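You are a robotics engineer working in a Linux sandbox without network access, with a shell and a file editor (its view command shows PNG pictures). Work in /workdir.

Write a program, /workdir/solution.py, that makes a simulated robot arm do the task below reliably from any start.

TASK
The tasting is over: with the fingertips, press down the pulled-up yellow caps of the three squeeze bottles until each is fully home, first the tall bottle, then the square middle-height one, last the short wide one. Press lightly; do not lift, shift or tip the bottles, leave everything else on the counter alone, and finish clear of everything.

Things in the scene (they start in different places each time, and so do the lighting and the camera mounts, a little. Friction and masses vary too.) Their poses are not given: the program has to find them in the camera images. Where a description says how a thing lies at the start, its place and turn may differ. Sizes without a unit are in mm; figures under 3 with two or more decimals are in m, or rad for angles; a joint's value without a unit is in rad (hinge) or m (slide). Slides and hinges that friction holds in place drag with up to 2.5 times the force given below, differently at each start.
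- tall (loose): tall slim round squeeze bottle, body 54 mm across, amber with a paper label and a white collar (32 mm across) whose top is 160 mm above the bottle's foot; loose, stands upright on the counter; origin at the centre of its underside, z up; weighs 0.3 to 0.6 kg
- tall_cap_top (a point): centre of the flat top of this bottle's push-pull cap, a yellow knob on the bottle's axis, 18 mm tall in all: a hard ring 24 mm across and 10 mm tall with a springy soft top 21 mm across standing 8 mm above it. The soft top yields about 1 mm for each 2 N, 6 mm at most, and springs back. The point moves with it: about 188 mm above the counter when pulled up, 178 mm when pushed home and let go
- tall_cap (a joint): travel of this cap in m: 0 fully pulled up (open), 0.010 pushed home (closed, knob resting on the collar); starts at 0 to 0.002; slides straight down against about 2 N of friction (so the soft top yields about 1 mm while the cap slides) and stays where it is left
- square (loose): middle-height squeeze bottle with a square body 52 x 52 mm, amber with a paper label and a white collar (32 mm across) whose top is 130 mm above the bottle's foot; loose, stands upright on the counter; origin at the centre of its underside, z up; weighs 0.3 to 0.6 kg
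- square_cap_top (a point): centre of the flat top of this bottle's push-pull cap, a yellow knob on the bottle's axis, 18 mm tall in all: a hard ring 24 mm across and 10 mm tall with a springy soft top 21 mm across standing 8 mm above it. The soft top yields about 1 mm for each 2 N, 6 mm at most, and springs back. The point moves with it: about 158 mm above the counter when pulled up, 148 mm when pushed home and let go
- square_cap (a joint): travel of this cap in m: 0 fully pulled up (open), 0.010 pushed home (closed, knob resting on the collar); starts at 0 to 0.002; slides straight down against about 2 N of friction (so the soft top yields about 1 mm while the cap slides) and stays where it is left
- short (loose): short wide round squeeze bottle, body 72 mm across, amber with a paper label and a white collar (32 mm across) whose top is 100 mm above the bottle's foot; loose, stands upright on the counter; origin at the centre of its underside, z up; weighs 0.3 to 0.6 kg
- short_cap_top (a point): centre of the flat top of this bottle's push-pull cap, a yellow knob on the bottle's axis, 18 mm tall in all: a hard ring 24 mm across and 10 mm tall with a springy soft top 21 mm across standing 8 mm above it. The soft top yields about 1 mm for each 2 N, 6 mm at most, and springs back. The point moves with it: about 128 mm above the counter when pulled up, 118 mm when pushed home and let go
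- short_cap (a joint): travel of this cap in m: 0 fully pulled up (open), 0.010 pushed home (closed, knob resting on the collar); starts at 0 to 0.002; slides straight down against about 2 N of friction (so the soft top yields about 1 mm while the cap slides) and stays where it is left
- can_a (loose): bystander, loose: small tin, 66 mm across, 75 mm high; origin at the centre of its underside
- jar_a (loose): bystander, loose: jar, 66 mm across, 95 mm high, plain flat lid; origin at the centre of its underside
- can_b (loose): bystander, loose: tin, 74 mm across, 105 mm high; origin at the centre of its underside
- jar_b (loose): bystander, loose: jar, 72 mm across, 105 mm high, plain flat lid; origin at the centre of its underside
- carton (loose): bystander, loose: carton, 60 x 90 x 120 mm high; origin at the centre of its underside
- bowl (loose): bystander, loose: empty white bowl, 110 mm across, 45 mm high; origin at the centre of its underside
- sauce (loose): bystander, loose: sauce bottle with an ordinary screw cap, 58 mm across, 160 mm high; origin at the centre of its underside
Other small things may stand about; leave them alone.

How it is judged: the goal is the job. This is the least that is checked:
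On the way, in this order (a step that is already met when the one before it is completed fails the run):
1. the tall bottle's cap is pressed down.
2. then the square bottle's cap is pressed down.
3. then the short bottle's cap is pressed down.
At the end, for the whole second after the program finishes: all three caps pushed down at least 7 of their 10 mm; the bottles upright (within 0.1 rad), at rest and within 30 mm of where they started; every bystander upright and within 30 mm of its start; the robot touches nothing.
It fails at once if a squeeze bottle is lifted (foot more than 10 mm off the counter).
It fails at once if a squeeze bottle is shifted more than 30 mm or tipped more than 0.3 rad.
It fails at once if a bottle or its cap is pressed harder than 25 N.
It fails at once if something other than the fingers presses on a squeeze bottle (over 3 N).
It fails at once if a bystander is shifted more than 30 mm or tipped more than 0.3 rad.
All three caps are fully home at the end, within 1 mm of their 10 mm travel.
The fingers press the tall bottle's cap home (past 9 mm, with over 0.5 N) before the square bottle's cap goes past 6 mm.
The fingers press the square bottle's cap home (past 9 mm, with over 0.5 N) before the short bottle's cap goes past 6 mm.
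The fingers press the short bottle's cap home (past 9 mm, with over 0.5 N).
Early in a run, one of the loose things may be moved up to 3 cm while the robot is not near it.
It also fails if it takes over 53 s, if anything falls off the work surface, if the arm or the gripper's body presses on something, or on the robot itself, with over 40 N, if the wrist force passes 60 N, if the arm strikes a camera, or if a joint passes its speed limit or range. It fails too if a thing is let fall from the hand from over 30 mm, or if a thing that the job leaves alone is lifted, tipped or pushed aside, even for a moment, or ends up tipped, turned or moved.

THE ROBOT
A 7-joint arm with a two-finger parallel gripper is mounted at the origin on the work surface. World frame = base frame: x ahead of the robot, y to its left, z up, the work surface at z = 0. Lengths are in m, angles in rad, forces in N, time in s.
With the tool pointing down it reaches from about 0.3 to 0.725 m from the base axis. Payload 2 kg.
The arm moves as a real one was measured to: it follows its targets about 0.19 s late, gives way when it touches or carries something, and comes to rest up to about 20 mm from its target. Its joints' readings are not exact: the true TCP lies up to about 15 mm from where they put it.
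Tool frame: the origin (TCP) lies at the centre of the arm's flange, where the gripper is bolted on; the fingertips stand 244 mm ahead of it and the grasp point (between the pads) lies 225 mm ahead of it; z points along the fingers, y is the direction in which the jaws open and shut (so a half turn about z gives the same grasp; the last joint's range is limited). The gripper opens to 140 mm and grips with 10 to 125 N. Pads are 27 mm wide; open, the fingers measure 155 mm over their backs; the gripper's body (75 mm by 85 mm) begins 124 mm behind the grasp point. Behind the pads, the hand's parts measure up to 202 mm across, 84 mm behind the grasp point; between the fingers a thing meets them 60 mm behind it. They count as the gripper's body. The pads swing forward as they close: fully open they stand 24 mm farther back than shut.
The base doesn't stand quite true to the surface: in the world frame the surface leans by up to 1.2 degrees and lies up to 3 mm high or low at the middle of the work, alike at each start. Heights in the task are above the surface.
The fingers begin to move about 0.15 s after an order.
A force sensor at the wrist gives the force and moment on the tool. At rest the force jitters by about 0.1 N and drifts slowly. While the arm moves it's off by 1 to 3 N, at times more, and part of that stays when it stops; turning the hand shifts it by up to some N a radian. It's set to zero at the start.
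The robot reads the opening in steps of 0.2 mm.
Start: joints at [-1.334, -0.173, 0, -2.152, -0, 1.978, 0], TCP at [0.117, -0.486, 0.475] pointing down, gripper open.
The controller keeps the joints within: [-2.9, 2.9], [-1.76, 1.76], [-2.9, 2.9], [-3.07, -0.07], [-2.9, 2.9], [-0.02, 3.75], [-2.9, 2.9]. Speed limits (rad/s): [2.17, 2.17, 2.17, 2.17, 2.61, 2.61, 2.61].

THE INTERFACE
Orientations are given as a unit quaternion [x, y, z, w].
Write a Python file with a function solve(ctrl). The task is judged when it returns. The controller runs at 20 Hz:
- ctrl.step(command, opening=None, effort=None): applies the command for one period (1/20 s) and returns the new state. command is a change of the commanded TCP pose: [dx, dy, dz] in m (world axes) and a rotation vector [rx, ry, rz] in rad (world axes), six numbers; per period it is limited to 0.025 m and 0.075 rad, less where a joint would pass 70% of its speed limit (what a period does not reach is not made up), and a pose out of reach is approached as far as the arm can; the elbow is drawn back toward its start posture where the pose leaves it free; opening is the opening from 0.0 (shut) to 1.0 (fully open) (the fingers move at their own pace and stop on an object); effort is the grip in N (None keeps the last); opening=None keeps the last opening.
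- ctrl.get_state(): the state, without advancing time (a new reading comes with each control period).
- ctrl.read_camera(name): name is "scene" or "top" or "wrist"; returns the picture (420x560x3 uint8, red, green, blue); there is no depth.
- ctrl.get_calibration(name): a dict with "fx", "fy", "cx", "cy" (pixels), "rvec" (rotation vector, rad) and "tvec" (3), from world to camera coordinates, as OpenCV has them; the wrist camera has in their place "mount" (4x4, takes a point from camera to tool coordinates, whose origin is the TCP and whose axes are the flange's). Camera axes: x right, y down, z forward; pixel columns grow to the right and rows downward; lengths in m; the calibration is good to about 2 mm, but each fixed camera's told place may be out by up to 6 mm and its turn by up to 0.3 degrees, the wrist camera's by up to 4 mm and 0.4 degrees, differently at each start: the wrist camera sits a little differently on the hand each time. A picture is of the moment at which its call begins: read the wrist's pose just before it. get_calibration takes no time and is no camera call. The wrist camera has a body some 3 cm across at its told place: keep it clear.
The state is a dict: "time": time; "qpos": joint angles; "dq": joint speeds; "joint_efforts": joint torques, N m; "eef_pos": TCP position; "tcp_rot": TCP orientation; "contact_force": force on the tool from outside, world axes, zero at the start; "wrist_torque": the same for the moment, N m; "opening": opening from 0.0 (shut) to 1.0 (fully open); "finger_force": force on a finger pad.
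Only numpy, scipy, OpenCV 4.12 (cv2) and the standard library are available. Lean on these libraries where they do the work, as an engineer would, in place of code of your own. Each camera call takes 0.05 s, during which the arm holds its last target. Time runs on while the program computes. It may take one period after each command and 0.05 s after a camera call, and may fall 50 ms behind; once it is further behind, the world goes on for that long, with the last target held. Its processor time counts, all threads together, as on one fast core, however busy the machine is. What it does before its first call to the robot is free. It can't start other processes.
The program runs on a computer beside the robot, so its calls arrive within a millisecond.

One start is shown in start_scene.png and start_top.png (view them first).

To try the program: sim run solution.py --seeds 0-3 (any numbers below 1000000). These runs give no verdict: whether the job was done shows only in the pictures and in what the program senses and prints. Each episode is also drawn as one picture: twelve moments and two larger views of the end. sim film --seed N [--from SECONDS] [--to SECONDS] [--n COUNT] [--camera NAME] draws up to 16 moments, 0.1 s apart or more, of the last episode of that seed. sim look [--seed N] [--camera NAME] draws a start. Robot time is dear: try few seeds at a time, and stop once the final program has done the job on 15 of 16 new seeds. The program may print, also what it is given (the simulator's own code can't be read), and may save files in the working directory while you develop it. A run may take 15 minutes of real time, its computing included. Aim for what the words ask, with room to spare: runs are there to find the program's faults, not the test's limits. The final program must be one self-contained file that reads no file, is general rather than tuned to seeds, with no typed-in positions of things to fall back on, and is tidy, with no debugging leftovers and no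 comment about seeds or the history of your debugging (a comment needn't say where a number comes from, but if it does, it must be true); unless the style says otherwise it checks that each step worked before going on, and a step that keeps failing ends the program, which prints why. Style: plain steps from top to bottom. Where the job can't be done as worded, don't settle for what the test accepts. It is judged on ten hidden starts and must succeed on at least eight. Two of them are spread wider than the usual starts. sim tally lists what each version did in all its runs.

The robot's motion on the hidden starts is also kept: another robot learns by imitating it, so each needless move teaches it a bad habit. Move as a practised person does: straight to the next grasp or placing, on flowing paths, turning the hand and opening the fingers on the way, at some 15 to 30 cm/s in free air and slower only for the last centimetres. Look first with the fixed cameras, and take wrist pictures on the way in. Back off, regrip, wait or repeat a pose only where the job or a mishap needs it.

View /workdir/start_scene.png

View /workdir/start_top.png

```bash
cd /workdir; ls -la; sim --help; sim run --help; sim look --help; sim film --help; nproc; python3 -c "import cv2,scipy;print(cv2.__version__,scipy.__version__)"
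```

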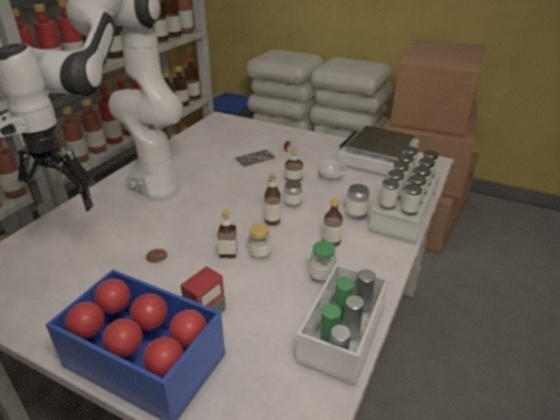

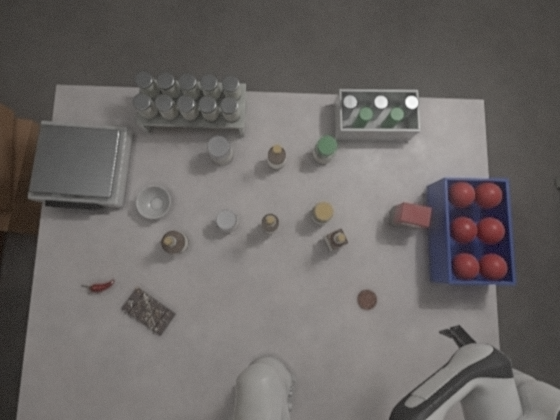

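```text
total 604
drwxr-xr-x  3 agent agent   4096 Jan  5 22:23 .
drwxr-xr-x 23 root  root    4096 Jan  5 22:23 ..
drwxr-xr-x  2 agent agent   4096 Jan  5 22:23 pics
-rw-r--r--  1 agent agent 304041 Jan  1  1970 start_scene.png
-rw-r--r--  1 agent agent 296093 Jan  1  1970 start_top.png
usage: sim [-h] {run,look,film,tally} ...

positional arguments:
  {run,look,film,tally}

options:
  -h, --help            show this help message and exit
usage: sim run [-h] [--seeds SEEDS] [--film] program

positional arguments:
  program

options:
  -h, --help     show this help message and exit
  --seeds SEEDS
  --film
usage: sim look [-h] [--seed SEED] [--camera CAMERA]

options:
  -h, --help       show this help message and exit
  --seed SEED
  --camera CAMERA
usage: sim film [-h] [--seed SEED] [--from START] [--to STOP] [--n N]
                [--camera CAMERA]

options:
  -h, --help       show this help message and exit
  --seed SEED
  --from START
  --to STOP
  --n N
  --camera CAMERA
4
4.12.0 1.16.1
```

```bash
cd /workdir; sim look --seed 1; sim look --seed 1 --camera wrist;sim look --seed 1 --camera top; ls -la pics; sim tally
```

```bash
cd /workdir; mkdir -p d; cat > probe.py <<'E'
import numpy as np, cv2, pickle, time
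def solve(ctrl):
    s=ctrl.get_state(); print(s)
    o={'s':s}
    for n in ('scene','top','wrist'):
        c=ctrl.get_calibration(n); print(n,c)
        o[n]=(c,[ctrl.read_camera(n) for _ in range(2)])
    pickle.dump(o,open('/workdir/d/p%d.pkl'%int(time.time()*10),'wb'))
E
sim run probe.py --seeds 0; ls d pics
```

```text
picture: /workdir/pics/look_1.png
picture: /workdir/pics/look_2.png
picture: /workdir/pics/look_3.png
total 904
drwxr-xr-x 2 agent agent   4096 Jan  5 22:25 .
drwxr-xr-x 3 agent agent   4096 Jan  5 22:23 ..
-rw-r--r-- 1 agent agent 314778 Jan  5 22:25 look_1.png
-rw-r--r-- 1 agent agent 296737 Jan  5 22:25 look_2.png
-rw-r--r-- 1 agent agent 301313 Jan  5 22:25 look_3.png
no runs yet
```

```text
seed 0: ran (1.6 s)
  peaks (forces smoothed over 0.04 s; joint_speed as a share of its limit): {'wrist_N': 0.05, 'joint_speed': 0.0}
  printed:
    {'time': 0.0, 'qpos': array([-1.33400746e+00, -1.70605276e-01,  1.47854771e-05, -2.15260006e+00,
            3.26867169e-08,  1.97839809e+00,  1.44488866e-05]), 'dq': array([-0.00359983, -0.00220015, -0.00292643, -0.00042442,  0.00151639,
            0.00528889,  0.00067976]), 'joint_efforts': array([  0.20617823, -26.11734489,   0.08189382,  24.21917627,
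             0.65823732,   2.64111021,  -0.02799379]), 'eef_pos': array([ 0.11735336, -0.48627331,  0.47327237]), 'tcp_rot': array([ 0.78567755, -0.61863362, -0.00141371, -0.00111153]), 'contact_force': array([0., 0., 0.]), 'wrist_torque': array([-0.00152784, -0.00098826, -0.00229811]), 'finger_force': 0.0, 'opening': 0.9999428571428571}
    scene {'fx': 452.82613469816243, 'fy': 452.82613469816243, 'cx': 275.89389731163715, 'cy': 197.39096426789862, 'rvec': array([ 2.09620924,  0.5021212 , -0.28356635]), 'tvec': array([-0.45418889, -0.02515076,  1.71459161])}
    top {'fx': 389.26046370122367, 'fy': 389.26046370122367, 'cx': 284.3915357559382, 'cy': 200.0841502014674, 'rvec': array([ 2.13964477, -2.15540179,  0.15345598]), 'tvec': array([-0.02770778,  0.54485439,  1.19685571])}
    wrist {'fx': 427.20014226862054, 'fy': 427.20014226862054, 'cx': 275.42505772352723, 'cy': 205.85025687827604, 'mount': array([[ 4.72774155e-04,  9.75402209e-01,  2.20432091e-01,
            -7.29622394e-02],
           [-9.99999712e-01,  5.91874864e-04, -4.74259581e-04,
            -4.91755484e-03],
           [-5.93062057e-04, -2.20431804e-01,  9.75402208e-01,
             1.98620622e-02],
           [ 0.00000000e+00,  0.00000000e+00,  0.00000000e+00,
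             1.00000000e+00]])}
1 run
d:
p17991879531.pkl

pics:
look_1.png
look_2.png
look_3.png
```

```bash
cd /workdir; for s in 2 3 4 5; do sim look --seed $s --camera top; sim look --seed $s --camera scene; done; python3 -c "
import cv2,numpy as np
r=lambda i:cv2.imread('pics/look_%d.png'%i)
cv2.imwrite('a.png',np.vstack([np.hstack([r(1),r(3),r(2)]),np.hstack([r(4),r(6),r(8)]),np.hstack([r(5),r(7),r(9)])]))
a=cv2.imread('start_scene.png')[130:290,190:390];b=cv2.imread('start_top.png')[120:280,150:350]
cv2.imwrite('b.png',cv2.resize(np.hstack([a,b]),None,fx=4.5,fy=4.5,interpolation=cv2.INTER_CUBIC))
"
```

View /workdir/a.png

View /workdir/b.png

```text
picture: /workdir/pics/look_4.png
picture: /workdir/pics/look_5.png
picture: /workdir/pics/look_6.png
picture: /workdir/pics/look_7.png
picture: /workdir/pics/look_8.png
picture: /workdir/pics/look_9.png
picture: /workdir/pics/look_10.png
picture: /workdir/pics/look_11.png
```

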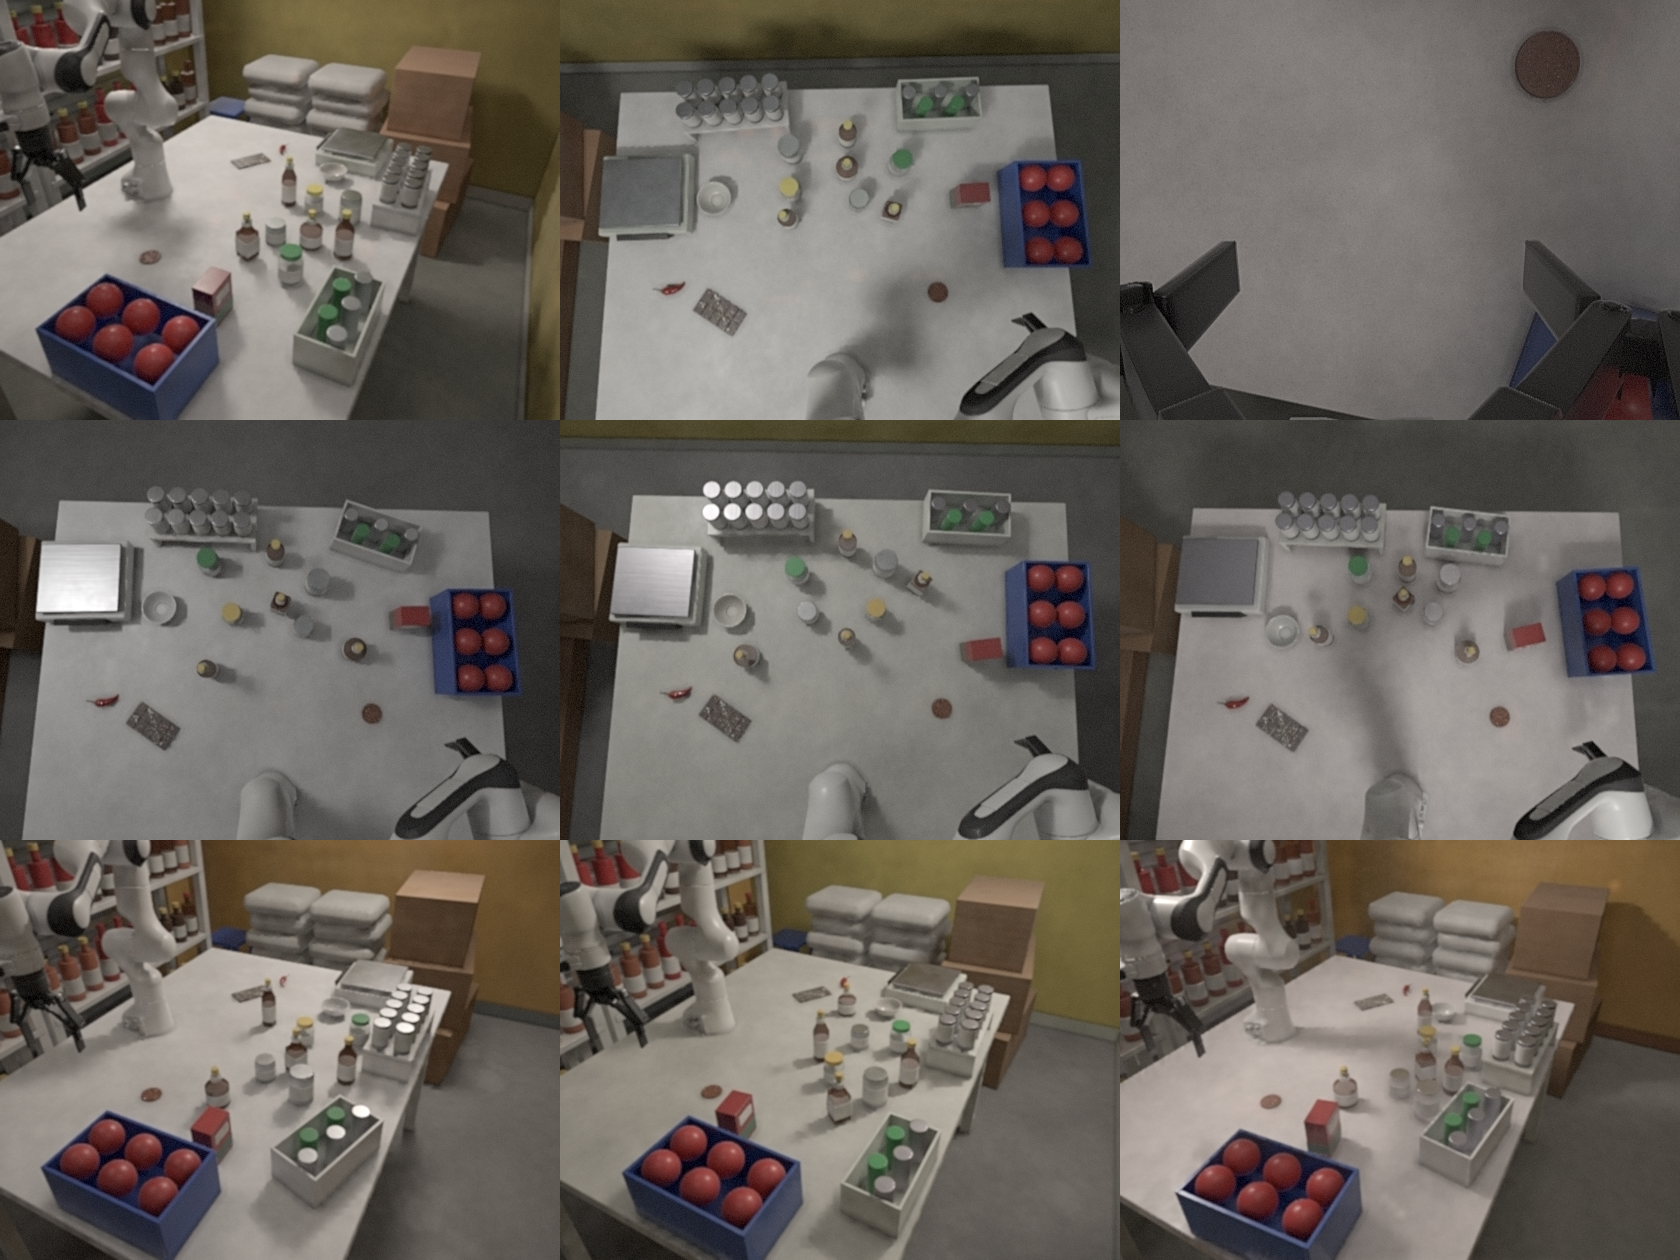

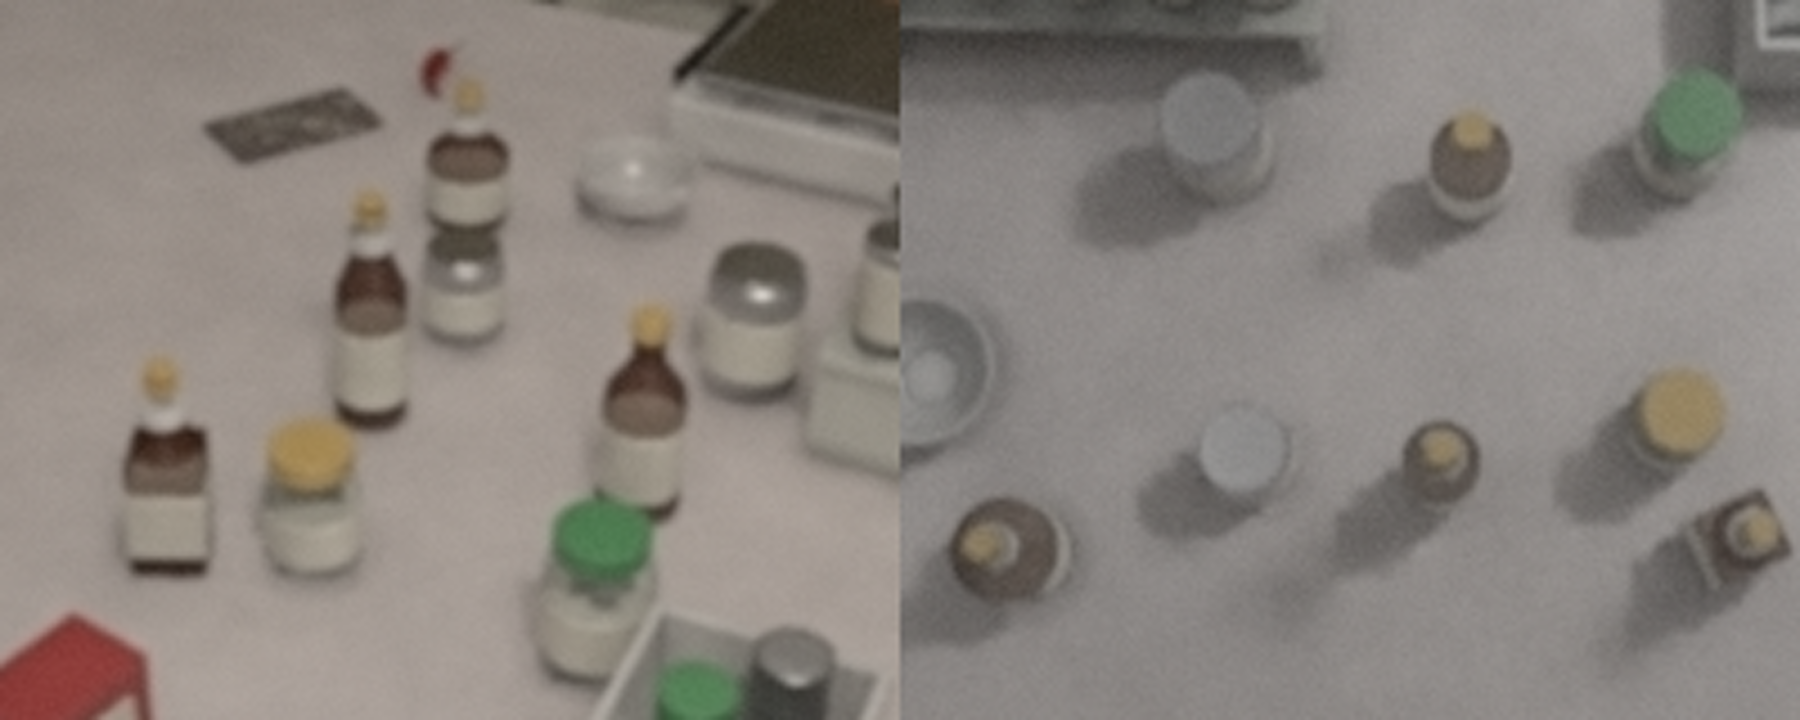

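```bash
cd /workdir; sed -i 's/; print(s)//; s/; print(n,c)//' probe.py; mv d/p*.pkl d/s0.pkl; for s in 1 2 3 4 5 6 7 8 9 10 11; do sim run probe.py --seeds $s | head -1; mv d/p*.pkl d/s$s.pkl; done
cat > v.py <<'E'
import pickle,cv2,numpy as np
rows=[]
for s in range(12):
    o=pickle.load(open(f'd/s{s}.pkl','rb'))
    t=[]
    for n,(a,b,c,d) in (('scene',(120,310,170,410)),('top',(90,280,150,390))):
        cal,im=o[n]; R=cv2.Rodrigues(cal['rvec'])[0]; print(s,n,(-R.T@cal['tvec']).round(3),round(cal['fx']))
        im=np.mean(im,0).astype(np.float32)
        g=cv2.GaussianBlur(im,(0,0),.7)
        y=(np.minimum(g[...,0],g[...,1])-g[...,2])/(g.max(2)+10)
        t+=[im[a:b,c:d,::-1],np.repeat((y*500)[a:b,c:d,None],3,2)]
    rows.append(np.hstack(t))
cv2.imwrite('a.png',np.hstack([np.vstack(rows[:6]),np.vstack(rows[6:])]).clip(0,255).astype('u1'))
E
python3 v.py
```

View /workdir/a.png

```text
seed 1: ran (1.6 s)
seed 2: ran (1.6 s)
seed 3: ran (1.6 s)
seed 4: ran (1.6 s)
seed 5: ran (1.6 s)
seed 6: ran (1.6 s)
seed 7: ran (1.6 s)
seed 8: ran (1.6 s)
seed 9: ran (1.6 s)
seed 10: ran (1.6 s)
seed 11: ran (1.6 s)
0 scene [ 1.074 -1.085  0.903] 453
0 top [ 0.369 -0.031  1.262] 389
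1 scene [ 1.077 -1.107  0.864] 453
1 top [ 0.352 -0.02   1.283] 389
2 scene [ 1.093 -1.079  0.888] 453
2 top [ 0.363 -0.003  1.289] 389
3 scene [ 1.093 -1.095  0.89 ] 453
3 top [ 0.376 -0.02   1.289] 389
4 scene [ 1.09  -1.069  0.889] 453
4 top [ 0.353 -0.033  1.287] 389
5 scene [ 1.08  -1.097  0.889] 453
5 top [ 0.362 -0.008  1.274] 389
6 scene [ 1.076 -1.091  0.895] 453
6 top [ 0.389 -0.035  1.276] 389
7 scene [ 1.068 -1.102  0.864] 453
7 top [ 0.348 -0.03   1.267] 389
8 scene [ 1.107 -1.086  0.863] 453
8 top [ 0.384 -0.012  1.279] 389
9 scene [ 1.082 -1.078  0.875] 453
9 top [ 0.362 -0.021  1.288] 389
10 scene [ 1.077 -1.08   0.887] 453
10 top [ 0.389 -0.03   1.293] 389
11 scene [ 1.069 -1.069  0.888] 453
11 top [ 0.359 -0.029  1.294] 389
```

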